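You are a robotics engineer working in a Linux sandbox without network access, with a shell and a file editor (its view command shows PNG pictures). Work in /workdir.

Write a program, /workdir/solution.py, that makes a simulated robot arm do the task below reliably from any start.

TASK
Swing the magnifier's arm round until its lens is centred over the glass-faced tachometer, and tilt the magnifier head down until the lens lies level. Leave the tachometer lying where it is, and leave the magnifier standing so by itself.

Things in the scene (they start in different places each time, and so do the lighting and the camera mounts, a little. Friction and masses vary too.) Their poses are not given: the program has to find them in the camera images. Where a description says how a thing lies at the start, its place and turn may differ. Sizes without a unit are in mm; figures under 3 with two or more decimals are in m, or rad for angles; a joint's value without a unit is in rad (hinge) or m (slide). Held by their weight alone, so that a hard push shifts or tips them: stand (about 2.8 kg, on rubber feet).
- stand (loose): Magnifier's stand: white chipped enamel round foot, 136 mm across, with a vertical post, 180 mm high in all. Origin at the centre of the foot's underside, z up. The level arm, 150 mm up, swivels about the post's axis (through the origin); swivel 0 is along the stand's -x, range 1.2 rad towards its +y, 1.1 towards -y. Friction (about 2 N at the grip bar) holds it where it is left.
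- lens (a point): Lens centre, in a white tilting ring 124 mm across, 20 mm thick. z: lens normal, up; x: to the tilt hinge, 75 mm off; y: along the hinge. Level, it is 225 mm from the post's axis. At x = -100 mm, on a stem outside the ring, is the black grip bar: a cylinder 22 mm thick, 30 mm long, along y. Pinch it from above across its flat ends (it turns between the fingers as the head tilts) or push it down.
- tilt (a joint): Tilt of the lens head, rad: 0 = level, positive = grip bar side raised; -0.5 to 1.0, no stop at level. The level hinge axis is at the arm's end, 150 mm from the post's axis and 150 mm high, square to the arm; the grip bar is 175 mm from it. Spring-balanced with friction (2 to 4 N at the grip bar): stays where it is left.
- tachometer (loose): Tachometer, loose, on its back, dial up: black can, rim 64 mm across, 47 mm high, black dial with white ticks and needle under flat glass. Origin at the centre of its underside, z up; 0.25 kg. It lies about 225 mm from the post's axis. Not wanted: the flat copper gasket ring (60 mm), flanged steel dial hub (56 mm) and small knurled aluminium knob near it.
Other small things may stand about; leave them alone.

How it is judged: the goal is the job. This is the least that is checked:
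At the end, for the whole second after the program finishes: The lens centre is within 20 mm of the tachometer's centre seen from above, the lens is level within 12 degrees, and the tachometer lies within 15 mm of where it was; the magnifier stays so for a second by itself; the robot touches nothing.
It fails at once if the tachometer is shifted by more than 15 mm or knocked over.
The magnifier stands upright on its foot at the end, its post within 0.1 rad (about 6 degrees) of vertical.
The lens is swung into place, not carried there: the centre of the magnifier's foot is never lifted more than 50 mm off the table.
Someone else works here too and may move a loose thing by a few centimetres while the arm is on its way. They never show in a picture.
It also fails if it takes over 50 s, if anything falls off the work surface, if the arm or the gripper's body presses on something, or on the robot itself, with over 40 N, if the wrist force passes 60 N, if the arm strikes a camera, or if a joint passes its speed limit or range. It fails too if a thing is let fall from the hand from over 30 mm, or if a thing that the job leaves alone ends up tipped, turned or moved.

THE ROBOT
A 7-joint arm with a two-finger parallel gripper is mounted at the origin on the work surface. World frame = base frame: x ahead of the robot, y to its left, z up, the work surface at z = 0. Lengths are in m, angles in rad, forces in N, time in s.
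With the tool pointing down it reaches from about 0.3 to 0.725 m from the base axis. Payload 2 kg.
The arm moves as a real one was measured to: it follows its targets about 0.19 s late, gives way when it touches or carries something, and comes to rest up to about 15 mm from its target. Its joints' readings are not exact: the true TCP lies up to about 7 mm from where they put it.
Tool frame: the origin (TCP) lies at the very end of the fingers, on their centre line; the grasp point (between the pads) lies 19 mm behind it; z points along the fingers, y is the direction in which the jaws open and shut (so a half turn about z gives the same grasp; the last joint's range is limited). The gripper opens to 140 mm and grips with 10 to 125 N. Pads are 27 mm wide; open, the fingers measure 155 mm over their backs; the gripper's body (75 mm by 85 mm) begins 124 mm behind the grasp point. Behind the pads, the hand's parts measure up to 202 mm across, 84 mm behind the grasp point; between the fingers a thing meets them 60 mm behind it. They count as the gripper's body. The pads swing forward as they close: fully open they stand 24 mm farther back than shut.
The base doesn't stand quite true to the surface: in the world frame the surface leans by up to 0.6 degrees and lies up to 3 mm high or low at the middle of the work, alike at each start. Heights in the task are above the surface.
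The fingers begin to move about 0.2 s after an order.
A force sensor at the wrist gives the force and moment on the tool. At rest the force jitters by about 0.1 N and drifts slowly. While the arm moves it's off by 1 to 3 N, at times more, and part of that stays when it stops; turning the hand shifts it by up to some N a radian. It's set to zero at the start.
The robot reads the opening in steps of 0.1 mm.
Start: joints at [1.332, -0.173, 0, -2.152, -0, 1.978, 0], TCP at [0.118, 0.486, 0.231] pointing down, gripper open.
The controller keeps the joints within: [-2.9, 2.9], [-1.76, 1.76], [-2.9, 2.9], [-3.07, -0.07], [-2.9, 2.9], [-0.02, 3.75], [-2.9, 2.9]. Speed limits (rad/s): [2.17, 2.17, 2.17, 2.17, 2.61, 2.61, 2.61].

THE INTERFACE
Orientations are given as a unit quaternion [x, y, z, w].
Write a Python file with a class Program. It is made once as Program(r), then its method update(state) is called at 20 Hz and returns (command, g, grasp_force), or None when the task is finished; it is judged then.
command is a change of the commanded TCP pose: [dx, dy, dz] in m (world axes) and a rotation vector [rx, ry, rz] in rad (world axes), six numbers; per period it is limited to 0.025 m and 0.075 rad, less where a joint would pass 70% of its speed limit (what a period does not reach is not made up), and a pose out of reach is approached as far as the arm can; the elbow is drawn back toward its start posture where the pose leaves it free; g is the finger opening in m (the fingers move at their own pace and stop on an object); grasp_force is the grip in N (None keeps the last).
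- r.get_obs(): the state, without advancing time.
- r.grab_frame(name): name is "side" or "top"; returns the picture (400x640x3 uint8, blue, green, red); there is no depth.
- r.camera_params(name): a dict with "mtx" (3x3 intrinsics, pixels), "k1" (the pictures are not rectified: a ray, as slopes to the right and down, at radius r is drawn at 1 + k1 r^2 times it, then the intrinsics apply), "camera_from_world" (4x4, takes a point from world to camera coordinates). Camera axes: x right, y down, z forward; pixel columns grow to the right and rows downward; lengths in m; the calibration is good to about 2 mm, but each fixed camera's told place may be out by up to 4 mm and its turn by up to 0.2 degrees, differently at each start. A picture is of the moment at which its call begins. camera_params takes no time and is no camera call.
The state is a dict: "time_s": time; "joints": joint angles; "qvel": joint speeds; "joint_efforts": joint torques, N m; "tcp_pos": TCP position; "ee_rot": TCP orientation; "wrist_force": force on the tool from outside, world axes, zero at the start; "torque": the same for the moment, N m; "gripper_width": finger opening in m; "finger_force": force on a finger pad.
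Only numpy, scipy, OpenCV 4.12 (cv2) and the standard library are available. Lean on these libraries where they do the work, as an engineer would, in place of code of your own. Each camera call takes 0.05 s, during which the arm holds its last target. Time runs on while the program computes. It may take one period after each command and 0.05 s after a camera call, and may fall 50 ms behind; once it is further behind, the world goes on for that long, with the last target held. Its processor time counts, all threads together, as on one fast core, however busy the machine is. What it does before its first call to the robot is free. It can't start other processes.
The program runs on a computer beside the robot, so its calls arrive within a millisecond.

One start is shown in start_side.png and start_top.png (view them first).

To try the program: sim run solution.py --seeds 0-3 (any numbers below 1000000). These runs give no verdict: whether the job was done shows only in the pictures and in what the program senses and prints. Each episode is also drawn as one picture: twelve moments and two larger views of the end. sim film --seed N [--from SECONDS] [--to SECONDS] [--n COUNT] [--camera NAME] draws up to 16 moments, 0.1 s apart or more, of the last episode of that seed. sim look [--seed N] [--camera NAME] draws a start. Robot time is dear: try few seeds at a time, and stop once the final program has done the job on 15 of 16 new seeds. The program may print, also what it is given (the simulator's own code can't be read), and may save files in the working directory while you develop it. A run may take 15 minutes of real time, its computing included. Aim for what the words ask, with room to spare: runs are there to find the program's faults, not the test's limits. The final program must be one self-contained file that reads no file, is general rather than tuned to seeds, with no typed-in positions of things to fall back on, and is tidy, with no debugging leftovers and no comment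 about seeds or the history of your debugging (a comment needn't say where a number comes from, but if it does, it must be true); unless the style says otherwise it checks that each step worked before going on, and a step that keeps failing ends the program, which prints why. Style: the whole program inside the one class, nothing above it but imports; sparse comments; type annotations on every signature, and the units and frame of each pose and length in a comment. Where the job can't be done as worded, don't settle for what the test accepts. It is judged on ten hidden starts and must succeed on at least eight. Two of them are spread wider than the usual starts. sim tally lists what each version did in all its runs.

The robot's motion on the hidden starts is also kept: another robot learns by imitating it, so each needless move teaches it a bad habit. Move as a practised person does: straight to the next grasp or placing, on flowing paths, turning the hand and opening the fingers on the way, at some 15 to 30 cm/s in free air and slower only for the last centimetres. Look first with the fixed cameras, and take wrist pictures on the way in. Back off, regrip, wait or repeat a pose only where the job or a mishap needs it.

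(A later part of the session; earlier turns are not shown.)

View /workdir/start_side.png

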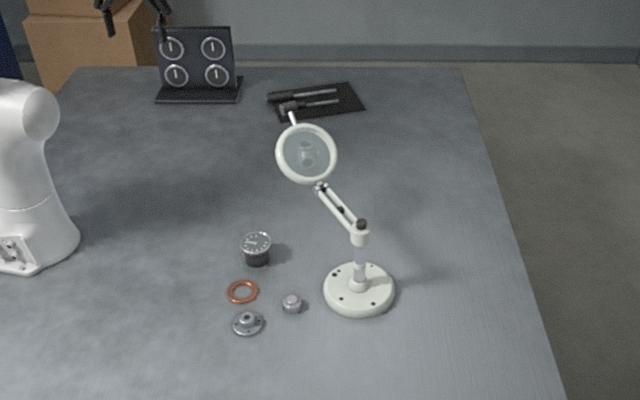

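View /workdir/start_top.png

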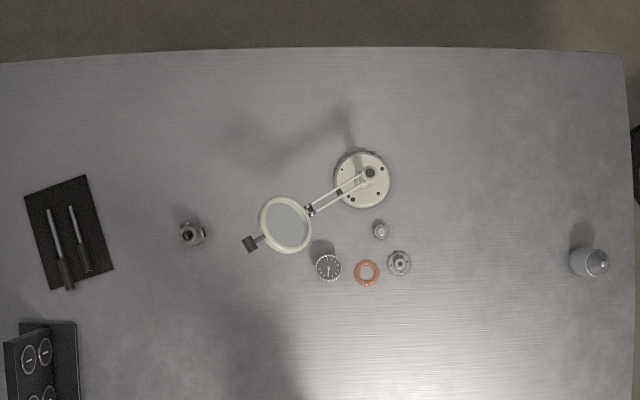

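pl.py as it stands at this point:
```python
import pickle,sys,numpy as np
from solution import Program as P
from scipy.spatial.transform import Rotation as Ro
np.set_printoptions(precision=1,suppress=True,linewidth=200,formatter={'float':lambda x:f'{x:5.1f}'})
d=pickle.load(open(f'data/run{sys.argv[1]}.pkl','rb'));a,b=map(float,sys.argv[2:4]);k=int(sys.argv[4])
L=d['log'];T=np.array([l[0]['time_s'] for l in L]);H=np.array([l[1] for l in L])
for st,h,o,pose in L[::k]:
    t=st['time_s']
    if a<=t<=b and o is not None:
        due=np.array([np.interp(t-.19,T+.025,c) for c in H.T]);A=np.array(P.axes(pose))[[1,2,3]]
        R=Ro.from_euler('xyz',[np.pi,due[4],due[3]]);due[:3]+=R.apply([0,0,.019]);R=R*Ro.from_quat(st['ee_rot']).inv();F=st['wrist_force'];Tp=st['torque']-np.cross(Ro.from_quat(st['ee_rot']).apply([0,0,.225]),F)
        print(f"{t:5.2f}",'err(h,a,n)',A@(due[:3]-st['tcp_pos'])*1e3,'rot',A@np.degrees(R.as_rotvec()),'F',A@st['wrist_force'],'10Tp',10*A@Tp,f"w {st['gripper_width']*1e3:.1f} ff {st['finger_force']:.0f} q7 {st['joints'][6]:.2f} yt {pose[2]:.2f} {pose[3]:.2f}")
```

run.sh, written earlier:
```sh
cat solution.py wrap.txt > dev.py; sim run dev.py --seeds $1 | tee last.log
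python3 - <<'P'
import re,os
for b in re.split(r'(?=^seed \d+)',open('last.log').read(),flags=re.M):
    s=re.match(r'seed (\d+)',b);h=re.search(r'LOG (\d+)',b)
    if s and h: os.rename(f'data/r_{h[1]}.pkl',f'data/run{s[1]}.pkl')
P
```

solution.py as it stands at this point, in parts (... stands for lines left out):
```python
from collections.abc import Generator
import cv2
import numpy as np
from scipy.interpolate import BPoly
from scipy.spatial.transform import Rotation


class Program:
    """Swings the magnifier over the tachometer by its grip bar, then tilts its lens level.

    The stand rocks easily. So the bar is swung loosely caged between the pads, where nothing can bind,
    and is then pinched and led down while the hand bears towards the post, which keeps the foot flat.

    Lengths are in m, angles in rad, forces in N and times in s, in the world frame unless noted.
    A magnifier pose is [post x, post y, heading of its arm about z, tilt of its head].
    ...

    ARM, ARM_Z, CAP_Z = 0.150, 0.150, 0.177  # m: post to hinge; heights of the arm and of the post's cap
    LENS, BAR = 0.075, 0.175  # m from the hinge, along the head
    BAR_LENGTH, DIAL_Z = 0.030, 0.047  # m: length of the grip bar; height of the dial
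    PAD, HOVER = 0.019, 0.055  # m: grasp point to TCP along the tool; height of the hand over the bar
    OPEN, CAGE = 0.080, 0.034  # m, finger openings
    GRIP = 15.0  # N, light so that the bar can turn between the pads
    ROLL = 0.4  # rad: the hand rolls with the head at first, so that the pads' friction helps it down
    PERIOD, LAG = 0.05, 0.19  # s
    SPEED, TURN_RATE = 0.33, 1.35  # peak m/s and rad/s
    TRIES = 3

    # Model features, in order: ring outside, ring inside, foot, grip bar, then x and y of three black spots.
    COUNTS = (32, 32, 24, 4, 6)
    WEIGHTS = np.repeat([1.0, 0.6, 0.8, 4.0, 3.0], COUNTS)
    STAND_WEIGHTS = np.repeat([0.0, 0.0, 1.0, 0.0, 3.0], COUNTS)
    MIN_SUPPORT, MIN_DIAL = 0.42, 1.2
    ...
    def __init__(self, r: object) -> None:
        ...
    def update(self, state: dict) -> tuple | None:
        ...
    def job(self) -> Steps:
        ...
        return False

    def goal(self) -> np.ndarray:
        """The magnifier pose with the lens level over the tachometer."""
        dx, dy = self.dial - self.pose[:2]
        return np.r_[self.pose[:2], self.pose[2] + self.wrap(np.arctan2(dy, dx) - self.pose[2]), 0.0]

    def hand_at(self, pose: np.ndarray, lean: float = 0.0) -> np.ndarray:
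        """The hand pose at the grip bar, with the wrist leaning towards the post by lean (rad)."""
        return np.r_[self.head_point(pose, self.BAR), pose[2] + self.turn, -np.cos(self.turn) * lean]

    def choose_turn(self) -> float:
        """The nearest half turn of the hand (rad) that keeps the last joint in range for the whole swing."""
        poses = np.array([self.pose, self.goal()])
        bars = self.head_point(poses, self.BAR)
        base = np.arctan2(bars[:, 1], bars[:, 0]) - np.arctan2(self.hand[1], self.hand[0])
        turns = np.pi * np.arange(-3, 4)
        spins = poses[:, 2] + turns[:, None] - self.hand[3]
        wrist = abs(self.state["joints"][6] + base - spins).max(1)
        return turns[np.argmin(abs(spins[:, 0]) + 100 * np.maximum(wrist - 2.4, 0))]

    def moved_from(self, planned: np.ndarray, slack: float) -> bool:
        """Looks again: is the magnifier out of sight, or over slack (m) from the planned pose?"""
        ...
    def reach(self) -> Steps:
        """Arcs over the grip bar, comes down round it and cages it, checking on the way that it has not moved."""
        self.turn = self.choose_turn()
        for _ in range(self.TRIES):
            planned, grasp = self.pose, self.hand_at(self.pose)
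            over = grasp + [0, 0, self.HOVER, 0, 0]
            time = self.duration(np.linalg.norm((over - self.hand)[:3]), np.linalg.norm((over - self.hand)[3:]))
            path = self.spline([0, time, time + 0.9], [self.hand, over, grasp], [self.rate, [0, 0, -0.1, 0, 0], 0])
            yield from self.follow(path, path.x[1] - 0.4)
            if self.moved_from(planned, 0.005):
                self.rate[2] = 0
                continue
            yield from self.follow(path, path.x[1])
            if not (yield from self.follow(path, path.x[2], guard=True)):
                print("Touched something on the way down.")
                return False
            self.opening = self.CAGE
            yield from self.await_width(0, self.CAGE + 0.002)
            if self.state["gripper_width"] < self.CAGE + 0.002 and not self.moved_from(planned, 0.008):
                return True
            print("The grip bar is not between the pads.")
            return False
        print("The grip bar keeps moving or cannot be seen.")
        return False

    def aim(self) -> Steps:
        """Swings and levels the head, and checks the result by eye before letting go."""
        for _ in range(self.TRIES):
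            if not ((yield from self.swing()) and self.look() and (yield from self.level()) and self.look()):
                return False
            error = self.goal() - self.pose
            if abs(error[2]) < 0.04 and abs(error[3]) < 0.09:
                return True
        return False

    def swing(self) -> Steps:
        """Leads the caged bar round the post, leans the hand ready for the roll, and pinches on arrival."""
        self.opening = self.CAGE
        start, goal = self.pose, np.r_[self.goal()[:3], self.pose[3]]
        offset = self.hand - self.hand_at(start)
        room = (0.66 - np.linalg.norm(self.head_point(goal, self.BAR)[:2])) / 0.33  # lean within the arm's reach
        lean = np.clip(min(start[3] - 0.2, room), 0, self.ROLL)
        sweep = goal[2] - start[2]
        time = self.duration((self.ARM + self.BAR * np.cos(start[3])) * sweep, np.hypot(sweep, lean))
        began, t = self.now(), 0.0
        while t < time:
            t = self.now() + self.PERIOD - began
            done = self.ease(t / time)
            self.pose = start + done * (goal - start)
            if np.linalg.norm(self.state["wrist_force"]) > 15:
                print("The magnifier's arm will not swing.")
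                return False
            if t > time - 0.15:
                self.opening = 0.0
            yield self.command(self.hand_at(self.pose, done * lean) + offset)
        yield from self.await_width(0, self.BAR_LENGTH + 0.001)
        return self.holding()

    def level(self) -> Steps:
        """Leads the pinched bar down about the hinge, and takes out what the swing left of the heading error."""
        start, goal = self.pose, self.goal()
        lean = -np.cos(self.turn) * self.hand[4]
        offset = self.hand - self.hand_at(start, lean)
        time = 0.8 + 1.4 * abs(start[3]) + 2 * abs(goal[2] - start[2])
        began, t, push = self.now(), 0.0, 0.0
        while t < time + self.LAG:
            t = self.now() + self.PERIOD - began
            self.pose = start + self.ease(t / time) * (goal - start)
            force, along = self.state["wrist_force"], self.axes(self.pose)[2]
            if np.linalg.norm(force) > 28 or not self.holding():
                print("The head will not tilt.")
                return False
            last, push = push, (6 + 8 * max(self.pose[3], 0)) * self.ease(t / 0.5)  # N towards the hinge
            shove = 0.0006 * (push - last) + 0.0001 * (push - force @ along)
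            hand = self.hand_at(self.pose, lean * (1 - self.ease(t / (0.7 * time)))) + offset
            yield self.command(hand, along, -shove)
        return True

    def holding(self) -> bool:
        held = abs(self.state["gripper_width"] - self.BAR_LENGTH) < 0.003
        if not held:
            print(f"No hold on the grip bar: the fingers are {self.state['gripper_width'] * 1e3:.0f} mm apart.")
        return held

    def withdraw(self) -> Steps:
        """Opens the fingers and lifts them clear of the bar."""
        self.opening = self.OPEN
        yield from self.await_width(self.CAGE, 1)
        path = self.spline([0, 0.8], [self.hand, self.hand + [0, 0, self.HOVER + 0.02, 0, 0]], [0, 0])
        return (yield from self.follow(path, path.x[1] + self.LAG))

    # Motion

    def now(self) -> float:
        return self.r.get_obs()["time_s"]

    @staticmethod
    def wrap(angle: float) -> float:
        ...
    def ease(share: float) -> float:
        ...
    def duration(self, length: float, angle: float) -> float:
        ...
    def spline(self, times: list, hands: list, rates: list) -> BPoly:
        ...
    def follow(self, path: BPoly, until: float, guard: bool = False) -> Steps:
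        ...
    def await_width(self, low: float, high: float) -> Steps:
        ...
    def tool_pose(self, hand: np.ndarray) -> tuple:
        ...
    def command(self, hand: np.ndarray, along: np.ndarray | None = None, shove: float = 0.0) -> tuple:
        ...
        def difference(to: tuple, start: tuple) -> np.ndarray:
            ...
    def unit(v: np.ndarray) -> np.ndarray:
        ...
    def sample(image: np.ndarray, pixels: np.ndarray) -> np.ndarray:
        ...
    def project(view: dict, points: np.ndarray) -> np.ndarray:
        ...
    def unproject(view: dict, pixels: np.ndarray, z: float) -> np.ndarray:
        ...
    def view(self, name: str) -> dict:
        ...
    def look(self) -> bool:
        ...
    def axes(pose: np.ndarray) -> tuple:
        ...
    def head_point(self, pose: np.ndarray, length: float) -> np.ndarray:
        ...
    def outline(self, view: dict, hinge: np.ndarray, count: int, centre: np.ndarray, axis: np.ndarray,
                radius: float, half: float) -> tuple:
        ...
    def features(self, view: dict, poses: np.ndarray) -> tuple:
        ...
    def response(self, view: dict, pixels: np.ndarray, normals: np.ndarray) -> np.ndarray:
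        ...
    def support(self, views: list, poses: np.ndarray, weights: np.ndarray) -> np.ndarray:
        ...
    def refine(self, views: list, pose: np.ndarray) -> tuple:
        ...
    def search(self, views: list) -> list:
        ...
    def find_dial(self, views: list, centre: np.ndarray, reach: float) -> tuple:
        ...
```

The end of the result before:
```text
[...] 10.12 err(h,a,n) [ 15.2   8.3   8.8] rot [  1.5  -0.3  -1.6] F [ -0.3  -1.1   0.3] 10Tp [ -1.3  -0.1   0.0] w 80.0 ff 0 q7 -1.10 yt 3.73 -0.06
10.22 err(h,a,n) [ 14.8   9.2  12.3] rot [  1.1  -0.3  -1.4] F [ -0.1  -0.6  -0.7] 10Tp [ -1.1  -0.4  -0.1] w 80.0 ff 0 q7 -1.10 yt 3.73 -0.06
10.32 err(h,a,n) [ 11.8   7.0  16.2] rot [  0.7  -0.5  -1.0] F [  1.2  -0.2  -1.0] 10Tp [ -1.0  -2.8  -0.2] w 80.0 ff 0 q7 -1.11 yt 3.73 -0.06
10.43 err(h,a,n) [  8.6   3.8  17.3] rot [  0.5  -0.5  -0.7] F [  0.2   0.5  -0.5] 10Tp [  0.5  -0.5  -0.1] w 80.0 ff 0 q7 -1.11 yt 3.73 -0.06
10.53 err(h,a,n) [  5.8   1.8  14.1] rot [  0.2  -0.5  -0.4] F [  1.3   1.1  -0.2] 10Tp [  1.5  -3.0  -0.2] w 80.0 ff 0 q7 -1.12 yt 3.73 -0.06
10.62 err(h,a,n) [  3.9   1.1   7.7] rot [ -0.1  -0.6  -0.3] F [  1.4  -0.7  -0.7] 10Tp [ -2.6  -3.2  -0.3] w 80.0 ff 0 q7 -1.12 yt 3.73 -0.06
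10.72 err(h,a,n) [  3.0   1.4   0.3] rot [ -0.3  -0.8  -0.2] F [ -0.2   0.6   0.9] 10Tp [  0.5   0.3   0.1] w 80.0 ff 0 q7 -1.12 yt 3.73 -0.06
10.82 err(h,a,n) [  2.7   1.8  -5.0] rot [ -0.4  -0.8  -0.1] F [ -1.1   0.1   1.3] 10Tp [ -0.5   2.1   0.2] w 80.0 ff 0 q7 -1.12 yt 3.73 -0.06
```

```bash
cd /workdir; cat > fr.py <<'E'
import pickle,sys,numpy as np,cv2
from solution import Program as P
out=[]
for a in sys.argv[1:]:
    s,k=map(int,a.split(':'));d=pickle.load(open(f'data/run{s}.pkl','rb'))
    class R:
        def get_obs(s): return d['log'][0][0]
        def camera_params(s,n): return d['cams'][n]
    p=P(R());pose=d['looks'][k][2];col=[];k%=len(d['looks'])
    for n,im in d['frames'][2*k:2*k+2]:
        v=p.cams[n];px=p.features(v,pose[None])[0][0];c=p.project(v,p.head_point(pose,-.01))-[125,100];z=2.4
        o=cv2.warpAffine(im,np.array([[z,0,-c[0]*z],[0,z,-c[1]*z]],float),(600,520),flags=2)
        for q in px[::2]: cv2.circle(o,tuple(np.int32((q-c)*z*16)),16,(0,0,255),-1,cv2.LINE_AA,4)
        col.append(o)
    out.append(np.vstack(col))
cv2.imwrite('pics/z1.png',np.hstack(out))
E
python3 fr.py 0:3 1:4 1:5
```

View /workdir/pics/z1.png

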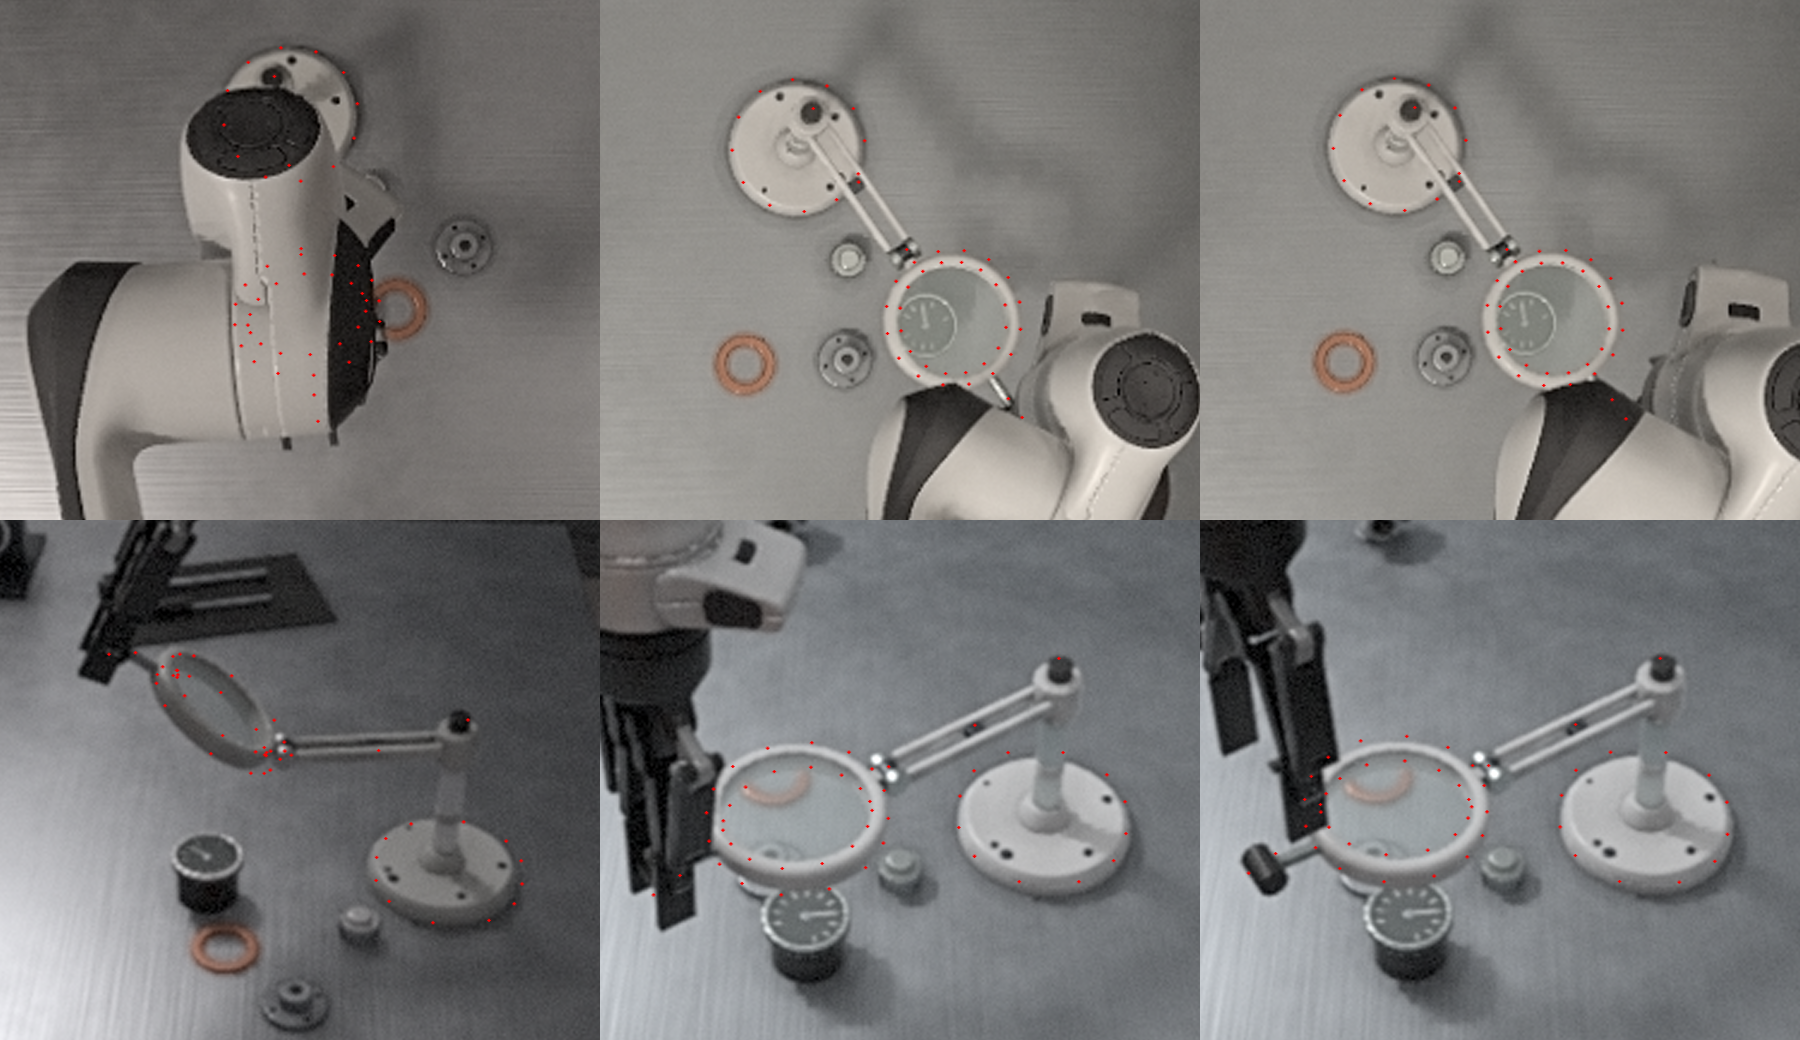

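```bash
cd /workdir; python3 - <<'E'
s=open('solution.py').read()
def rep(a,b):
    global s
    assert a in s,a
    s=s.replace(a,b)
def between(a,b,new):
    global s
    i=s.index(a);j=s.index(b,i);s=s[:i]+new+s[j:]
between('    """Swings the magnifier','    Lengths are in m','''    """Takes the magnifier by its grip bar, tilts its lens level and swings it over the tachometer.

    The stand rocks easily. So the head comes down first, while the hand bears towards the post to keep the foot
    flat, and is swung afterwards, with the bar only loosely caged between the pads so that nothing binds.

''')
rep("    ROLL = 0.4  # rad: the hand rolls with the head at first, so that the pads' friction helps it down\n","    ROLL = 0.35  # rad: the hand rolls ahead of the head at first, so that the pads' friction helps it down\n")
rep("    SPEED, TURN_RATE = 0.33, 1.35  # peak m/s and rad/s\n","    SPEED, TURN_RATE = 0.33, 1.35  # peak m/s and rad/s in free air\n    SWING_RATE, TILT_RATE = 0.75, 0.6  # peak rad/s\n")
between("    def hand_at","    def choose_turn",'''    def hand_at(self, pose: np.ndarray, lean: float = 0.0) -> np.ndarray:
        """The hand pose at the grip bar, with the wrist leaning away from the post by lean (rad)."""
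        return np.r_[self.head_point(pose, self.BAR), pose[2] + self.turn, np.cos(self.turn) * lean]

    def lean_for(self, pose: np.ndarray) -> float:
        """The most lean (rad), up to ROLL, that keeps the wrist from crowding the robot's base."""
        leans = np.linspace(0, self.ROLL, 15)
        wrists = self.head_point(pose, self.BAR) + 0.33 * np.sin(leans)[:, None] * self.axes(pose)[0]
        return leans[np.linalg.norm(wrists[:, :2], axis=1) > 0.35].max(initial=0.0)

''')
rep("comes down round it and cages it","comes down round it and pinches it")
between("            self.opening = self.CAGE\n            yield from self.await_width(0, self.CAGE","        print(\"The grip bar keeps",'''            self.opening = 0.0
            yield self.command(self.hand)
            if self.moved_from(planned, 0.008):  # seen before the fingers start to close
                print("The grip bar is no longer between the pads.")
                return False
            return (yield from self.pinch())
''')
between("    def aim","    def holding",'''    def aim(self) -> Steps:
        """Levels and swings the head until the cameras show it in place."""
        for _ in range(2 * self.TRIES):
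            error = self.goal() - self.pose
            if abs(error[3]) > 0.11:
                done = (yield from self.pinch()) and (yield from self.level())
            elif abs(error[2]) > 0.04:
                done = yield from self.swing()
            else:
                return True
            if not (done and self.look()):
                return False
        return False

    def pinch(self) -> Steps:
        self.opening = 0.0
        yield from self.await_width(0, self.BAR_LENGTH + 0.001)
        return self.holding()

    def level(self) -> Steps:
        """Leads the pinched bar about the hinge to level, then eases the pinch."""
        start, goal = self.pose, self.pose * [1, 1, 1, 0]
        lean = np.cos(self.turn) * self.hand[4]
        roll = np.clip(self.lean_for(goal) - lean, 0, max(start[3] - 0.15, 0))
        offset = self.hand - self.hand_at(start, lean)
        time = max(1.0, 1.875 * abs(start[3]) / self.TILT_RATE)
        began, t, push, shoved = self.now(), 0.0, 0.0, 0.0
        while t < time + 0.1:
            t = self.now() + self.PERIOD - began
            self.pose = start + self.ease(t / time) * (goal - start)
            force, along = self.state["wrist_force"], self.axes(self.pose)[2]
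            if np.linalg.norm(force) > 28 or not self.holding():
                print("The head will not tilt.")
                return False
            if t < time - 0.2:
                last, push = push, (5 + 6 * max(self.pose[3], 0)) * self.ease(t / 0.5)  # N towards the hinge
                shove = 0.0008 * (push - last) + 0.0001 * (push - force @ along)  # m
            else:
                shove = -0.25 * shoved
            shoved += shove
            if t > time - 0.1:
                self.opening = self.CAGE
            hand = self.hand_at(self.pose, lean + roll * self.ease(t / (0.65 * time))) + offset
            yield self.command(hand, along, -shove)
        return True

    def swing(self) -> Steps:
        """Leads the caged bar round the post until the lens is over the tachometer."""
        self.opening = self.CAGE
        start, goal = self.pose, np.r_[self.goal()[:3], self.pose[3]]
        play = (self.CAGE - self.BAR_LENGTH) / 2 / (self.ARM + self.BAR)  # rad by which the bar trails the hand
        change = goal - start + [0, 0, play * np.sign(goal[2] - start[2]), 0]
        lean = np.cos(self.turn) * self.hand[4]
        roll = min(self.lean_for(goal) - lean, 0)
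        offset = self.hand - self.hand_at(start, lean)
        time = max(0.9, 1.875 * max(abs(change[2]), abs(roll)) / self.SWING_RATE)
        began, t = self.now(), 0.0
        while t < time + self.LAG:
            t = self.now() + self.PERIOD - began
            done = self.ease(t / time)
            self.pose = start + done * (goal - start)
            if np.linalg.norm(self.state["wrist_force"]) > 15:
                print("The magnifier's arm will not swing.")
                return False
            yield self.command(self.hand_at(start + done * change, lean + done * roll) + offset)
        return True

''')
rep("if np.linalg.norm(force) > 28 or not self.holding():","if np.linalg.norm(force) > 28 or (self.opening == 0 and not self.holding()):")
open('solution.py','w').write(s)
w=open('wrap.txt').read()
w=w.replace("        o=super().update(st)\n","        if WATCH and s.opening<.05 and len(s.log)%8==0: s.watch.append((st['time_s'],s.pose.copy(),s.r.r.grab_frame('side')))\n        o=super().update(st)\n").replace("s.log=[];","s.log=[]; s.watch=[];").replace("dict(log=s.log,","dict(watch=s.watch,log=s.log,").replace("_Base = Program","_Base = Program\nWATCH=1")
open('wrap.txt','w').write(w)
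E
cat > wt.py <<'E'
import pickle,sys,numpy as np,cv2
from solution import Program as P
for s in sys.argv[1:]:
    d=pickle.load(open(f'data/run{s}.pkl','rb'));v=dict(d['cams']['side'],shift=0);pose=d['looks'][0][2]
    g=lambda im:cv2.GaussianBlur(cv2.cvtColor(im,6).astype(np.float32),(0,0),.8)
    ref=g(d['frames'][1][1]);o=[]
    for t,p,im in d['watch']+[(99,d['looks'][-1][2],d['frames'][-1][1])]:
        r=[]
        for z,h in((.172,(6,7)),(.012,(30,22))):
            c=P.project(v,np.r_[pose[:2],z]);up=lambda I,k:cv2.resize(cv2.getRectSubPix(I,(2*(h[0]+k),2*(h[1]+k)),tuple(c)),None,fx=4,fy=4)
            m=cv2.minMaxLoc(cv2.matchTemplate(up(g(im),12),up(ref,0),cv2.TM_CCOEFF_NORMED))[3];r.append((np.array(m)-48)/4*1.9)
        o.append(f"{t:.1f} yt {p[2]:.2f} {p[3]:.2f} cap {r[0].round()} foot {r[1].round()}")
    print(s,*o,sep='\n  ')
E
bash run.sh 0-2; python3 wt.py 0 1 2; python3 pl.py 1 4.8 13 3
```

```text
seed 0: ran (10.69 s, 0.09 s of it while the program computed)
  peaks (forces smoothed over 0.04 s; joint_speed as a share of its limit): {'wrist_N': 8.98, 'joint_speed': 0.6}
  printed:
    0.00-0.19 True pose [0.794 0.107 2.783 0.659] dial [0.575 0.076] R 0.221 sup [0.68, 0.67, 0.68, 0.68, 0.69, 0.67] ds 2.67
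    2.59-2.69 True pose [0.793 0.107 2.781 0.662] dial [0.575 0.076] R 0.220 sup [0.62, 0.62, 0.62] ds 2.56
    3.94-4.04 True pose [0.793 0.106 2.779 0.638] dial [0.575 0.074] R 0.220 sup [0.55, 0.55, 0.56] ds 2.54
    6.54-6.64 True pose [0.793 0.107 2.779 0.024] dial [0.575 0.076] R 0.220 sup [0.61, 0.63, 0.64] ds 2.37
    8.19-8.29 True pose [0.794 0.103 3.292 0.024] dial [0.575 0.076] R 0.221 sup [0.69, 0.69, 0.69] ds 2.05
    9.29-9.39 True pose [0.793 0.103 3.299 0.053] dial [0.575 0.076] R 0.221 sup [0.72, 0.72, 0.72] ds 2.03
    Done: lens 8 mm off centre, 3.1 degrees off level.
    LOG 32355
seed 1: ran (15.47 s, 0.12 s of it while the program computed)
  peaks (forces smoothed over 0.04 s; joint_speed as a share of its limit): {'wrist_N': 8.99, 'joint_speed': 0.69}
  printed:
    0.00-0.23 True pose [ 0.779 -0.1    2.359  0.788] dial [ 0.591 -0.227] R 0.227 sup [0.66, 0.66, 0.66, 0.66, 0.65, 0.66] ds 1.71
    3.33-3.42 True pose [ 0.779 -0.101  2.363  0.82 ] dial [ 0.591 -0.229] R 0.227 sup [0.61, 0.6, 0.61] ds 1.98
    4.67-4.78 True pose [ 0.779 -0.102  2.358  0.77 ] dial [ 0.591 -0.229] R 0.227 sup [0.58, 0.57, 0.57] ds 1.72
    7.67-7.78 True pose [ 0.78  -0.101  2.365 -0.089] dial [ 0.591 -0.229] R 0.228 sup [0.62, 0.62, 0.61] ds 1.81
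    11.43-11.53 True pose [ 0.781 -0.109  3.668  0.112] dial [ 0.591 -0.229] R 0.224 sup [0.64, 0.65, 0.62] ds 1.18
    12.93-13.03 True pose [ 0.778 -0.11   3.708 -0.042] dial [ 0.59  -0.226] R 0.221 sup [0.66, 0.67, 0.62] ds 1.25
    14.07-14.18 True pose [ 0.779 -0.108  3.709 -0.032] dial [ 0.591 -0.226] R 0.222 sup [0.73, 0.7, 0.72] ds 1.26
    Done: lens 4 mm off centre, -1.8 degrees off level.
    LOG 36340
seed 2: ran (13.07 s, 0.12 s of it while the program computed)
  peaks (forces smoothed over 0.04 s; joint_speed as a share of its limit): {'wrist_N': 7.2, 'joint_speed': 0.52}
  printed:
    0.00-0.16 True pose [ 0.655 -0.194  1.755  0.759] dial [ 0.448 -0.101] R 0.227 sup [0.74, 0.74, 0.74, 0.66, 0.74, 0.65] ds 2.46
    3.56-3.66 True pose [ 0.656 -0.194  1.751  0.702] dial [ 0.448 -0.101] R 0.227 sup [0.65, 0.66, 0.64] ds 2.30
    4.91-5.01 True pose [ 0.655 -0.194  1.75   0.679] dial [ 0.448 -0.101] R 0.227 sup [0.63, 0.67, 0.64] ds 2.32
    7.81-7.97 True pose [ 0.656 -0.194  1.76   0.006] dial [ 0.448 -0.1  ] R 0.228 sup [0.75, 0.75, 0.73] ds 1.91
    10.57-10.68 True pose [ 0.648 -0.2    2.68   0.006] dial [ 0.448 -0.1  ] R 0.223 sup [0.68, 0.66, 0.65] ds 1.69
    11.68-11.78 True pose [ 0.648 -0.198  2.689  0.02 ] dial [ 0.448 -0.098] R 0.224 sup [0.7, 0.7, 0.7] ds 1.70
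    Done: lens 3 mm off centre, 1.2 degrees off level.
    LOG 32002
seed 0 drawn, picture: /workdir/pics/film_36_0.png
seed 1 drawn, picture: /workdir/pics/film_36_1.png
seed 2 drawn, picture: /workdir/pics/film_36_2.png
3 run
0
  4.4 yt 2.78 0.66 cap [0. 0.] foot [0. 0.]
  4.8 yt 2.78 0.60 cap [-0.  0.] foot [0. 0.]
  5.3 yt 2.78 0.38 cap [0. 0.] foot [0. 0.]
  5.7 yt 2.78 0.13 cap [-1.  0.] foot [0. 0.]
  6.2 yt 2.78 0.01 cap [-0.  0.] foot [0. 0.]
  6.7 yt 2.78 0.02 cap [-0.  0.] foot [ 0. -0.]
  7.2 yt 2.97 0.02 cap [ 0. -0.] foot [ 0. -0.]
  7.6 yt 3.25 0.02 cap [2. 1.] foot [2. 2.]
  8.1 yt 3.29 0.02 cap [1. 2.] foot [1. 3.]
  99.0 yt 3.30 0.05 cap [1. 2.] foot [1. 3.]
1
  4.8 yt 2.36 0.79 cap [-1.  0.] foot [0. 0.]
  5.3 yt 2.36 0.78 cap [-1.  0.] foot [0. 0.]
  5.7 yt 2.36 0.69 cap [-2.  0.] foot [0. 0.]
  6.2 yt 2.36 0.47 cap [-2.  0.] foot [0. 0.]
  6.6 yt 2.36 0.21 cap [-1. -0.] foot [0. 0.]
  7.1 yt 2.36 0.04 cap [-1. -0.] foot [0. 0.]
  7.5 yt 2.36 0.00 cap [-1. -0.] foot [ 1. -0.]
  8.1 yt 2.37 -0.09 cap [ 0. -0.] foot [ 1. -0.]
  8.5 yt 2.46 -0.09 cap [ 0. -0.] foot [ 1. -0.]
  9.0 yt 2.68 -0.09 cap [0. 0.] foot [2. 0.]
  9.4 yt 3.00 -0.09 cap [0. 2.] foot [0. 1.]
  9.9 yt 3.32 -0.09 cap [-2.  4.] foot [-2.  4.]
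  10.3 yt 3.58 -0.09 cap [-2.  5.] foot [-2.  5.]
  10.8 yt 3.71 -0.09 cap [0. 6.] foot [0. 6.]
  11.2 yt 3.74 -0.09 cap [1. 6.] foot [0. 6.]
  11.8 yt 3.67 0.11 cap [1. 6.] foot [0. 6.]
  12.2 yt 3.67 0.08 cap [1. 6.] foot [0. 6.]
  12.7 yt 3.67 0.00 cap [0. 6.] foot [-0.  6.]
  99.0 yt 3.71 -0.03 cap [1. 6.] foot [-0.  6.]
2
  5.2 yt 1.75 0.76 cap [ 0. -0.] foot [0. 0.]
  5.6 yt 1.75 0.75 cap [ 0. -0.] foot [0. 0.]
  6.1 yt 1.75 0.62 cap [ 0. -0.] foot [0. 0.]
  6.5 yt 1.75 0.37 cap [ 0. -1.] foot [ 0. -0.]
  7.0 yt 1.75 0.13 cap [ 0. -0.] foot [ 0. -0.]
  7.4 yt 1.75 0.01 cap [ 0. -0.] foot [0. 0.]
  8.0 yt 1.76 0.01 cap [0. 0.] foot [0. 0.]
  8.5 yt 1.82 0.01 cap [ 0. -0.] foot [0. 0.]
  8.9 yt 2.05 0.01 cap [-0.  0.] foot [0. 0.]
  9.4 yt 2.38 0.01 cap [-2.  4.] foot [-1.  4.]
  9.8 yt 2.63 0.01 cap [-6.  5.] foot [-5.  5.]
  10.3 yt 2.72 0.01 cap [-8.  4.] foot [-6.  4.]
  99.0 yt 2.69 0.02 cap [-8.  4.] foot [-6.  4.]
 4.97 err(h,a,n) [  0.7  -1.9   2.6] rot [  0.6   0.5   0.2] F [  0.4   0.4  -0.1] 10Tp [ -0.1  -0.6   0.4] w 45.1 ff 0 q7 0.93 yt 2.36 0.79
 5.12 err(h,a,n) [  0.6  -2.3   2.6] rot [  0.6   0.6   0.1] F [  0.1   0.7  -0.0] 10Tp [ -0.4  -0.0   0.7] w 29.3 ff 19 q7 0.93 yt 2.36 0.79
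 5.28 err(h,a,n) [  0.6  -2.3   2.6] rot [  0.6   0.6   0.1] F [  0.2   1.0   0.3] 10Tp [  0.2   1.2  -0.7] w 29.3 ff 19 q7 0.93 yt 2.36 0.78
 5.47 err(h,a,n) [  0.9  -2.5   1.5] rot [  1.4   0.7  -0.0] F [  1.8   3.9   1.6] 10Tp [ -1.0   3.2  -2.6] w 29.3 ff 19 q7 0.93 yt 2.36 0.75
 5.62 err(h,a,n) [  1.0  -2.5   0.6] rot [  2.0   0.8  -0.3] F [  2.1   6.5   2.8] 10Tp [ -2.5   4.6  -5.7] w 29.3 ff 19 q7 0.93 yt 2.36 0.71
 5.83 err(h,a,n) [  1.4  -2.4  -0.8] rot [  2.8   0.8  -0.2] F [  2.5   6.3   2.3] 10Tp [ -3.0   4.0  -4.8] w 29.3 ff 19 q7 0.98 yt 2.36 0.63
 5.97 err(h,a,n) [  2.0  -2.1  -4.3] rot [  4.0   0.7  -0.0] F [  3.6   7.9   2.9] 10Tp [ -5.7   1.7  -2.4] w 29.3 ff 19 q7 1.03 yt 2.36 0.56
 6.12 err(h,a,n) [  2.9  -2.1  -1.4] rot [  3.0   0.7   0.1] F [  1.9   7.3   3.3] 10Tp [ -5.4   3.4  -4.1] w 29.3 ff 19 q7 1.11 yt 2.36 0.47
 6.33 err(h,a,n) [  3.5  -2.3  -2.0] rot [  2.7   0.8  -0.1] F [  2.0   6.3   3.4] 10Tp [ -3.3   1.2  -2.0] w 29.3 ff 19 q7 1.22 yt 2.36 0.35
 6.47 err(h,a,n) [  3.7  -1.7  -4.5] rot [  2.3   0.9  -0.3] F [  1.0   4.6   4.1] 10Tp [ -4.9   2.2  -1.4] w 29.3 ff 19 q7 1.29 yt 2.36 0.27
 6.62 err(h,a,n) [  3.8  -2.1  -2.3] rot [  1.8   1.1  -0.5] F [ -1.0   3.7   3.6] 10Tp [ -4.5   2.0  -0.8] w 29.3 ff 20 q7 1.34 yt 2.36 0.16
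 6.83 err(h,a,n) [  2.4  -2.4  -7.0] rot [  1.3   1.6  -0.8] F [ -1.3   3.4   3.4] 10Tp [ -3.7   1.3   1.0] w 29.3 ff 20 q7 1.38 yt 2.36 0.10
 6.97 err(h,a,n) [  1.4  -2.9  -4.8] rot [  1.2   1.8  -0.9] F [ -1.3   4.0   4.3] 10Tp [ -3.5   0.6   1.5] w 29.3 ff 20 q7 1.40 yt 2.36 0.05
 7.17 err(h,a,n) [  0.8  -3.8  -2.4] rot [  1.1   1.8  -1.0] F [ -1.4   3.2   3.1] 10Tp [ -2.7   0.2   1.3] w 29.3 ff 20 q7 1.42 yt 2.36 0.01
 7.33 err(h,a,n) [  0.7  -4.2  -1.6] rot [  1.1   1.7  -1.0] F [ -0.8   2.0   3.7] 10Tp [ -4.8  -0.9   1.7] w 29.3 ff 20 q7 1.43 yt 2.36 0.00
 7.47 err(h,a,n) [  0.8  -4.4   0.8] rot [  1.1   1.7  -0.9] F [ -1.6   2.0   4.0] 10Tp [ -4.7   0.3   1.3] w 29.3 ff 20 q7 1.44 yt 2.36 0.00
 7.67 err(h,a,n) [ -0.4  -5.6   1.9] rot [  1.0   1.7  -0.6] F [  0.6  -0.3   0.4] 10Tp [ -8.8  -0.4   0.4] w 33.7 ff 0 q7 1.45 yt 2.37 -0.09
 7.92 err(h,a,n) [ -3.0  -8.0   5.1] rot [  1.2   1.5  -0.2] F [ -1.1  -0.4   1.1] 10Tp [ -6.0  -1.4   0.2] w 34.0 ff 1 q7 1.46 yt 2.37 -0.09
 8.07 err(h,a,n) [ -2.5  -7.9   4.9] rot [  1.1   1.5  -0.2] F [ -1.1   0.3   0.9] 10Tp [ -6.2  -0.8   0.4] w 34.0 ff 1 q7 1.46 yt 2.38 -0.09
 8.28 err(h,a,n) [  2.0  -7.4   5.0] rot [  0.9   1.3   0.3] F [ -1.5   1.7   1.3] 10Tp [ -7.2  -2.0   0.7] w 34.0 ff 1 q7 1.46 yt 2.41 -0.09
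 8.43 err(h,a,n) [  6.2  -6.7   5.6] rot [  0.6   1.1   0.9] F [ -2.4   1.2   1.9] 10Tp [ -7.4  -2.2   0.6] w 34.0 ff 1 q7 1.46 yt 2.45 -0.09
 8.62 err(h,a,n) [ 12.6  -4.4   7.0] rot [  0.4   0.4   1.4] F [ -3.4   2.1   1.0] 10Tp [ -7.1  -0.7   0.4] w 34.0 ff 1 q7 1.42 yt 2.52 -0.09
 8.78 err(h,a,n) [ 19.8  -1.2   7.9] rot [  0.5   0.1   2.3] F [ -3.6   2.0   0.6] 10Tp [ -8.9  -2.2   0.4] w 34.0 ff 1 q7 1.35 yt 2.60 -0.09
 8.93 err(h,a,n) [ 11.9   2.3   8.5] rot [  0.6  -0.1   1.4] F [ -3.0   4.0  -0.8] 10Tp [ -4.8  -3.3   0.8] w 34.0 ff 1 q7 1.24 yt 2.68 -0.09
 9.12 err(h,a,n) [  3.0   4.4   7.9] rot [  0.8  -0.5   1.9] F [ -2.1   1.4  -1.0] 10Tp [ -6.8  -2.7   0.1] w 34.0 ff 1 q7 1.06 yt 2.81 -0.09
 9.28 err(h,a,n) [  2.1   4.5   7.3] rot [  0.9  -0.7   2.5] F [ -3.5   0.9  -1.5] 10Tp [ -7.5  -1.4  -0.1] w 34.0 ff 1 q7 0.89 yt 2.92 -0.09
 9.43 err(h,a,n) [ -5.0   2.7   5.7] rot [  1.0  -0.7   2.0] F [ -3.2   0.3  -2.1] 10Tp [ -5.8  -1.2  -0.2] w 34.0 ff 1 q7 0.67 yt 3.07 -0.09
 9.62 err(h,a,n) [  2.3  -0.5   0.8] rot [  0.5  -0.9   4.3] F [ -1.0  -0.2  -0.4] 10Tp [ -5.8  -5.0   0.7] w 34.0 ff 1 q7 0.37 yt 3.18 -0.09
 9.78 err(h,a,n) [ -0.6  -4.9  -2.1] rot [  0.1  -1.1   2.8] F [ -1.2  -1.1   0.7] 10Tp [ -5.7  -4.2   0.4] w 34.0 ff 1 q7 0.15 yt 3.29 -0.09
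 9.97 err(h,a,n) [  7.8  -7.2  -2.7] rot [ -1.2  -0.5   2.1] F [ -0.9   0.3  -1.5] 10Tp [ -5.0  -2.9   0.6] w 34.0 ff 1 q7 -0.20 yt 3.42 -0.09
10.12 err(h,a,n) [ 25.1  -5.7  -2.5] rot [ -1.6  -0.2   3.7] F [ -1.9  -0.5  -0.7] 10Tp [ -9.8  -2.5   0.3] w 34.0 ff 1 q7 -0.40 yt 3.51 -0.09
10.28 err(h,a,n) [ 28.3  -4.9  -1.5] rot [ -1.8   1.2   1.8] F [ -1.7   2.7   1.6] 10Tp [ -9.6  -6.5   2.1] w 34.0 ff 1 q7 -0.61 yt 3.58 -0.09
10.47 err(h,a,n) [ 25.6  -3.0  -0.1] rot [ -2.0   1.9   1.3] F [ -0.7   2.3   0.4] 10Tp [-10.1  -5.3   2.1] w 34.0 ff 1 q7 -0.86 yt 3.66 -0.09
10.62 err(h,a,n) [ 22.1  -1.3   1.7] rot [ -1.5   1.5   1.3] F [ -1.2   1.4  -0.4] 10Tp [-10.3  -5.2   1.8] w 34.0 ff 1 q7 -0.97 yt 3.70 -0.09
10.78 err(h,a,n) [ 12.8  -0.3   3.2] rot [ -0.4   0.8   0.7] F [ -3.5   2.4   0.5] 10Tp [ -9.0   1.1   0.0] w 34.0 ff 1 q7 -1.05 yt 3.73 -0.09
10.97 err(h,a,n) [  6.7   1.6   1.7] rot [  0.4   0.2   0.7] F [ -1.6   1.2  -0.6] 10Tp [-10.3  -2.4   0.9] w 34.0 ff 1 q7 -1.10 yt 3.74 -0.09
11.12 err(h,a,n) [  2.5   1.9   0.1] rot [  0.7  -0.0   0.4] F [ -1.8   0.7  -2.0] 10Tp [ -8.5  -1.1   0.3] w 34.0 ff 1 q7 -1.11 yt 3.74 -0.09
11.32 err(h,a,n) [  0.2   2.0  -2.0] rot [  0.9  -0.2   0.2] F [ -1.9   0.1  -1.8] 10Tp [ -8.2  -0.9   0.1] w 34.0 ff 1 q7 -1.12 yt 3.74 -0.09
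11.57 err(h,a,n) [ -0.6   1.7  -2.5] rot [  0.7  -0.3  -0.1] F [ -1.8   0.7  -0.8] 10Tp [ -8.0  -0.9   0.6] w 34.0 ff 1 q7 -1.12 yt 3.67 0.11
11.72 err(h,a,n) [ -1.1   1.8  -2.5] rot [  0.5  -0.3  -0.2] F [ -1.7   1.1  -0.4] 10Tp [ -7.6  -1.2   0.7] w 34.0 ff 1 q7 -1.12 yt 3.67 0.11
11.93 err(h,a,n) [ -2.1   1.7  -2.6] rot [  0.4  -0.4  -0.4] F [ -1.6   1.5   0.7] 10Tp [ -8.7  -1.3  -0.3] w 29.9 ff 16 q7 -1.12 yt 3.67 0.11
12.07 err(h,a,n) [ -2.6   1.8  -2.6] rot [  0.3  -0.4  -0.5] F [ -1.5   1.4   0.8] 10Tp [ -8.9  -1.8  -0.5] w 29.9 ff 16 q7 -1.12 yt 3.67 0.09
12.22 err(h,a,n) [ -3.0   1.8  -3.8] rot [  0.3  -0.5  -0.7] F [ -0.9   1.0   2.2] 10Tp [ -8.8  -1.3  -1.3] w 29.9 ff 16 q7 -1.12 yt 3.67 0.06
12.43 err(h,a,n) [ -3.0   2.0  -8.4] rot [  0.3  -0.4  -0.9] F [ -0.2   1.0   3.2] 10Tp [ -6.7   0.6  -1.9] w 29.9 ff 17 q7 -1.11 yt 3.67 0.03
12.57 err(h,a,n) [ -3.9   2.2  -8.2] rot [  0.4  -0.5  -1.1] F [ -1.0   1.6   4.3] 10Tp [ -6.6   2.6  -1.1] w 29.9 ff 17 q7 -1.11 yt 3.67 0.01
12.78 err(h,a,n) [ -5.4   2.2  -8.3] rot [  0.4  -0.6  -1.3] F [ -0.9   1.6   3.9] 10Tp [ -5.1   2.9  -0.9] w 29.9 ff 16 q7 -1.11 yt 3.67 0.00
12.93 err(h,a,n) [ -6.2   2.1  -8.1] rot [  0.1  -0.5  -1.4] F [ -0.6   0.7   4.1] 10Tp [ -5.7   2.1  -0.4] w 29.9 ff 16 q7 -1.11 yt 3.71 -0.04
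```

```bash
cd /workdir; cat > ft.py <<'E'
import pickle,sys,numpy as np,cv2
from solution import Program as P
out=[]
for s in sys.argv[1:]:
    d=pickle.load(open(f'data/run{s}.pkl','rb'));v=dict(d['cams']['top'],shift=0);c=P.project(v,np.r_[d['looks'][0][2][:2],0.02])
    out.append(np.vstack([cv2.resize(cv2.getRectSubPix(d['frames'][k][1],(80,80),tuple(c)),None,fx=4,fy=4,interpolation=2) for k in(0,-2)]))
cv2.imwrite('pics/z1.png',np.hstack(out))
E
python3 ft.py 0 1 2; python3 pl.py 2 7.9 11 2
```

View /workdir/pics/z1.png

```text
 8.03 err(h,a,n) [ -2.5  -6.9   8.0] rot [  1.7   0.4  -0.4] F [ -1.3  -0.1   1.2] 10Tp [ -7.9  -1.3   0.7] w 34.0 ff 1 q7 1.93 yt 1.76 0.01
 8.18 err(h,a,n) [ -1.9  -6.8   7.9] rot [  1.6   0.4  -0.3] F [ -0.7  -0.1   0.9] 10Tp [ -8.4  -1.3   0.5] w 34.0 ff 1 q7 1.93 yt 1.77 0.01
 8.28 err(h,a,n) [ -1.2  -6.7   7.8] rot [  1.5   0.5  -0.3] F [ -0.2  -0.0   0.6] 10Tp [ -8.8  -1.0   0.5] w 34.0 ff 0 q7 1.93 yt 1.78 0.01
 8.38 err(h,a,n) [  0.5  -6.5   7.8] rot [  1.3   0.5  -0.1] F [ -0.3   0.4   0.4] 10Tp [ -8.3  -1.2   0.6] w 34.0 ff 0 q7 1.93 yt 1.81 0.01
 8.47 err(h,a,n) [  4.8  -5.9   8.0] rot [  0.9   0.5   0.5] F [ -2.2   0.1   1.2] 10Tp [ -9.3  -1.1   0.4] w 34.0 ff 1 q7 1.93 yt 1.86 0.01
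 8.62 err(h,a,n) [ 13.5  -4.6   7.9] rot [  0.2   0.6   1.7] F [ -2.4  -0.0   0.3] 10Tp [ -8.6  -1.4   0.0] w 34.0 ff 1 q7 1.92 yt 1.90 0.01
 8.72 err(h,a,n) [ 22.9  -2.8   8.0] rot [ -0.4   0.4   2.6] F [ -3.9  -0.4  -0.6] 10Tp [ -8.7   1.4  -0.6] w 34.0 ff 1 q7 1.89 yt 1.96 0.01
 8.82 err(h,a,n) [ 21.4  -1.8   7.7] rot [ -0.4   0.3   1.7] F [ -2.0   0.9  -0.9] 10Tp [ -9.9  -4.0   1.1] w 34.0 ff 1 q7 1.85 yt 2.02 0.01
 8.93 err(h,a,n) [ 22.0   1.3   7.2] rot [ -0.8  -0.1   1.5] F [ -2.7   2.4  -1.3] 10Tp [ -6.6  -3.2   0.7] w 34.0 ff 1 q7 1.79 yt 2.12 0.01
 9.07 err(h,a,n) [ 19.2   7.2   4.4] rot [ -1.5  -0.7   1.7] F [ -1.0   0.8  -1.0] 10Tp [ -9.1  -5.4   0.8] w 34.0 ff 1 q7 1.68 yt 2.20 0.01
 9.18 err(h,a,n) [ 24.3  12.1   2.6] rot [ -2.3  -1.2   3.2] F [ -3.4   1.4  -2.2] 10Tp [ -6.9  -1.5   0.1] w 34.0 ff 1 q7 1.59 yt 2.27 0.01
 9.28 err(h,a,n) [ 11.2  12.5   1.6] rot [ -1.6  -1.6   1.8] F [ -2.3   0.7  -2.5] 10Tp [ -7.6  -3.6   0.4] w 34.0 ff 1 q7 1.47 yt 2.35 0.01
 9.38 err(h,a,n) [  2.9  12.8   0.7] rot [ -1.0  -2.0   1.8] F [ -1.9   0.1  -0.5] 10Tp [ -7.3  -4.1   0.1] w 34.0 ff 1 q7 1.34 yt 2.45 0.01
 9.53 err(h,a,n) [ -6.0  10.7  -0.5] rot [ -0.6  -1.7   2.2] F [  0.8  -1.0  -2.8] 10Tp [ -4.0  -6.5   0.6] w 34.0 ff 1 q7 1.15 yt 2.51 0.01
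 9.62 err(h,a,n) [  1.2  10.5  -1.3] rot [ -1.3  -1.2   3.5] F [  0.3  -1.0  -0.6] 10Tp [ -2.6  -5.7   0.5] w 34.0 ff 1 q7 1.04 yt 2.57 0.01
 9.72 err(h,a,n) [ -4.9   8.0  -1.5] rot [ -1.0  -0.5   2.0] F [ -0.0  -2.6  -0.8] 10Tp [ -4.6  -4.4   0.1] w 34.0 ff 1 q7 0.92 yt 2.61 0.01
 9.82 err(h,a,n) [ -5.1   5.1  -1.8] rot [ -0.9  -0.1   1.6] F [  0.4  -2.6  -1.6] 10Tp [ -3.8  -4.7   0.2] w 34.0 ff 1 q7 0.80 yt 2.67 0.01
 9.97 err(h,a,n) [ -3.7   0.7  -2.6] rot [ -0.8   0.5   1.2] F [  0.2  -1.8   0.7] 10Tp [ -2.6  -3.9  -0.1] w 34.0 ff 1 q7 0.67 yt 2.69 0.01
10.07 err(h,a,n) [  0.8  -2.1  -2.8] rot [ -0.8   0.7   1.2] F [ -0.1  -1.2   0.3] 10Tp [ -1.3  -3.2  -0.1] w 34.0 ff 1 q7 0.60 yt 2.71 0.01
10.18 err(h,a,n) [ -1.9  -3.8  -2.9] rot [ -0.5   0.8   0.1] F [ -0.5  -1.3  -0.0] 10Tp [ -0.7  -1.9  -0.3] w 34.0 ff 1 q7 0.54 yt 2.71 0.01
10.28 err(h,a,n) [ -1.5  -4.7  -2.5] rot [ -0.4   0.9  -0.3] F [ -0.4  -1.4   0.1] 10Tp [ -1.4  -2.3  -0.2] w 34.0 ff 1 q7 0.50 yt 2.72 0.01
10.43 err(h,a,n) [ -0.8  -5.3  -2.3] rot [ -0.3   1.2  -0.7] F [ -0.7  -1.1  -0.0] 10Tp [ -0.0  -1.8  -0.4] w 34.0 ff 1 q7 0.46 yt 2.72 0.01
10.53 err(h,a,n) [ -0.4  -5.8  -2.5] rot [ -0.2   1.3  -0.9] F [ -0.8  -0.8  -0.7] 10Tp [ -0.7  -0.4  -0.2] w 34.0 ff 0 q7 0.45 yt 2.72 0.01
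10.72 err(h,a,n) [ -0.8  -7.1  -2.9] rot [ -0.0   1.1  -1.0] F [ -1.2  -0.8   0.0] 10Tp [ -0.7   0.1  -0.2] w 34.0 ff 0 q7 0.44 yt 2.68 0.01
10.82 err(h,a,n) [ -0.7  -7.5  -2.3] rot [  0.0   1.0  -1.0] F [ -0.3  -0.4   0.3] 10Tp [ -1.3  -0.6  -0.1] w 34.0 ff 0 q7 0.44 yt 2.68 0.01
10.93 err(h,a,n) [ -1.0  -8.1  -1.4] rot [  0.1   0.8  -0.9] F [  0.3  -0.4   0.2] 10Tp [ -2.2  -0.4   0.1] w 43.9 ff 0 q7 0.44 yt 2.68 0.01
```

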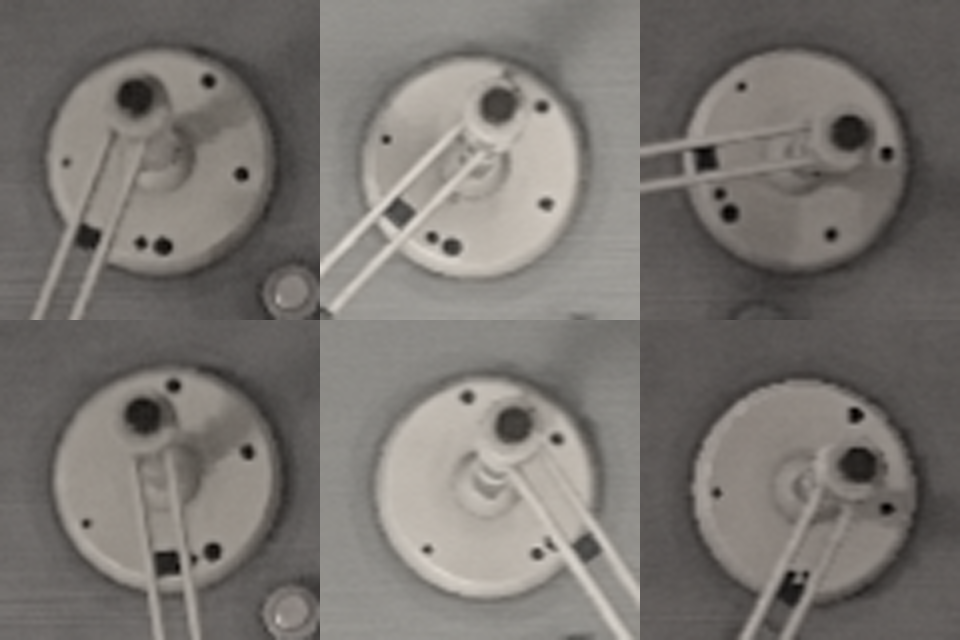

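```bash
cd /workdir; cat > exp.txt <<'E'

_P2=Program
class Program(_P2):
    def swing(s):
        s.opening=s.CAGE; start=s.pose; lean=np.cos(s.turn)*s.hand[4]; off=s.hand-s.hand_at(start,lean); t0=s.now()
        T=np.arange(0,8,.01); w=np.interp(T,[0,.3,2.3,2.5,3.8,4,4.9,5.2],[0,.12,.12,.28,.28,.5,.5,0]); A=np.cumsum(w)*.01
        while (t:=s.now()-t0+.05)<5.6:
            s.pose=start+[0,0,np.interp(t,T,A),0]
            yield s.command(s.hand_at(s.pose,lean)+off)
        yield None
E
cat > spin.py <<'E'
import pickle,sys,numpy as np,cv2
from solution import Program as P
def chips(d,im,xy):
    v=dict(d['cams']['top'],shift=0);a=np.radians(np.arange(360));r=np.arange(.036,.062,.001)[:,None]
    g=np.log(cv2.cvtColor(im,6).astype(np.float32)+10);g=np.clip(cv2.GaussianBlur(g,(0,0),2)-cv2.GaussianBlur(g,(0,0),.8),0,.15)
    return P.sample(g,P.project(v,np.stack(np.broadcast_arrays(xy[0]+r*np.cos(a),xy[1]+r*np.sin(a),.02),-1)))
def spin(d,im,xy,h):
    p0=d['looks'][0][2];A=chips(d,d['frames'][0][1],p0[:2]);B=chips(d,im,xy);a=np.radians(np.arange(360))
    A[:,abs(P.wrap(a-p0[2]))<1.0]=0;B[:,abs(P.wrap(a-h))<.6]=0
    A[:,abs(P.wrap(a-np.arctan2(p0[1],p0[0]-.535)))<.5]=0
    k=np.arange(-15,90);return np.radians(k[np.argmax([(np.roll(A,i,1)*B).sum() for i in k])])
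if __name__=='__main__':
  for s in sys.argv[1:]:
    d=pickle.load(open(f'data/run{s}.pkl','rb'));p0=d['looks'][0][2];L=d['log']
    for t,p,im in d['watch']:
        if p[2]-p0[2]<.02: continue
        T=np.mean([l[0]['torque'] for l in L if abs(l[0]['time_s']-t)<.2],0);F=np.mean([l[0]['wrist_force'] for l in L if abs(l[0]['time_s']-t)<.2],0)
        print(f"{t:.1f} arm {p[2]-p0[2]:.2f} foot {spin(d,im,p0[:2],p[2]):.2f} F",(np.array(P.axes(p))[[1,2,3]]@F).round(1),(np.array(P.axes(p))[[1,2,3]]@T).round(2))
    p=d['looks'][-1][2];print(s,f"arm {p[2]-p0[2]:.2f} foot {spin(d,d['frames'][-2][1],p[:2],p[2]):.2f} shift",((p-p0)[:2]*1e3).round())
E
sed -i "s/s.r.r.grab_frame('side')/s.r.r.grab_frame('top')/; s/len(s.log)%8==0/len(s.log)%10==0/" wrap.txt
sed -i 's/cat solution.py wrap.txt >/cat solution.py $2 wrap.txt >/' run.sh
bash run.sh 1-2 exp.txt >/dev/null; python3 spin.py 1 2
```

```text
8.4 arm 0.05 foot 0.03 F [-1.8  1.4  1.5] [-0.93 -0.56  0.16]
8.9 arm 0.12 foot 0.05 F [-1.9  2.4  0. ] [-1.4  -0.73  0.21]
9.5 arm 0.18 foot 0.05 F [-2.   2.2 -1. ] [-1.39 -0.7   0.19]
10.0 arm 0.25 foot 0.05 F [-2.2  1.4 -1.6] [-1.29 -0.68  0.19]
10.6 arm 0.36 foot 0.05 F [-2.4  2.2 -1.2] [-1.5  -0.84  0.21]
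11.1 arm 0.52 foot 0.12 F [-2.2  0.8 -1.5] [-1.02 -0.68  0.17]
11.7 arm 0.67 foot 0.26 F [-1.7 -0.5 -1.4] [-0.59 -0.6   0.14]
12.2 arm 0.93 foot 0.45 F [-1.5 -1.3 -0.7] [-0.48 -0.5   0.1 ]
12.8 arm 1.20 foot 0.63 F [-2.1  2.1  2. ] [-1.33 -0.73  0.26]
13.3 arm 1.27 foot 0.75 F [-2.   1.7  0.3] [-1.45 -0.56  0.22]
1 arm 0.01 foot 0.03 shift [-0. -0.]
8.3 arm 0.02 foot 0.02 F [-0.8  0.3  0.6] [-0.84 -0.26  0.11]
8.9 arm 0.09 foot 0.05 F [-1.6  1.  -0.3] [-1.29 -0.57  0.23]
9.4 arm 0.16 foot 0.14 F [-1.8  0.2 -1.4] [-1.22 -0.53  0.21]
10.0 arm 0.22 foot 0.21 F [-1.4  0.1 -1.6] [-1.14 -0.53  0.21]
10.5 arm 0.30 foot 0.28 F [-2.   0.9 -1.6] [-1.24 -0.58  0.21]
11.1 arm 0.46 foot 0.42 F [-1.3  0.7 -1. ] [-1.21 -0.6   0.19]
11.6 arm 0.61 foot 0.56 F [-1.5  0.1 -1.5] [-1.07 -0.57  0.18]
12.2 arm 0.82 foot 1.45 F [-2.2  1.3 -0.6] [-1.29 -0.72  0.21]
12.7 arm 1.10 foot 1.54 F [-1.2  0.2 -0. ] [-0.89 -0.58  0.15]
13.3 arm 1.27 foot 1.47 F [-0.8 -0.9 -0.2] [-0.65 -0.29  0.1 ]
2 arm 0.00 foot 0.02 shift [0. 1.]
```

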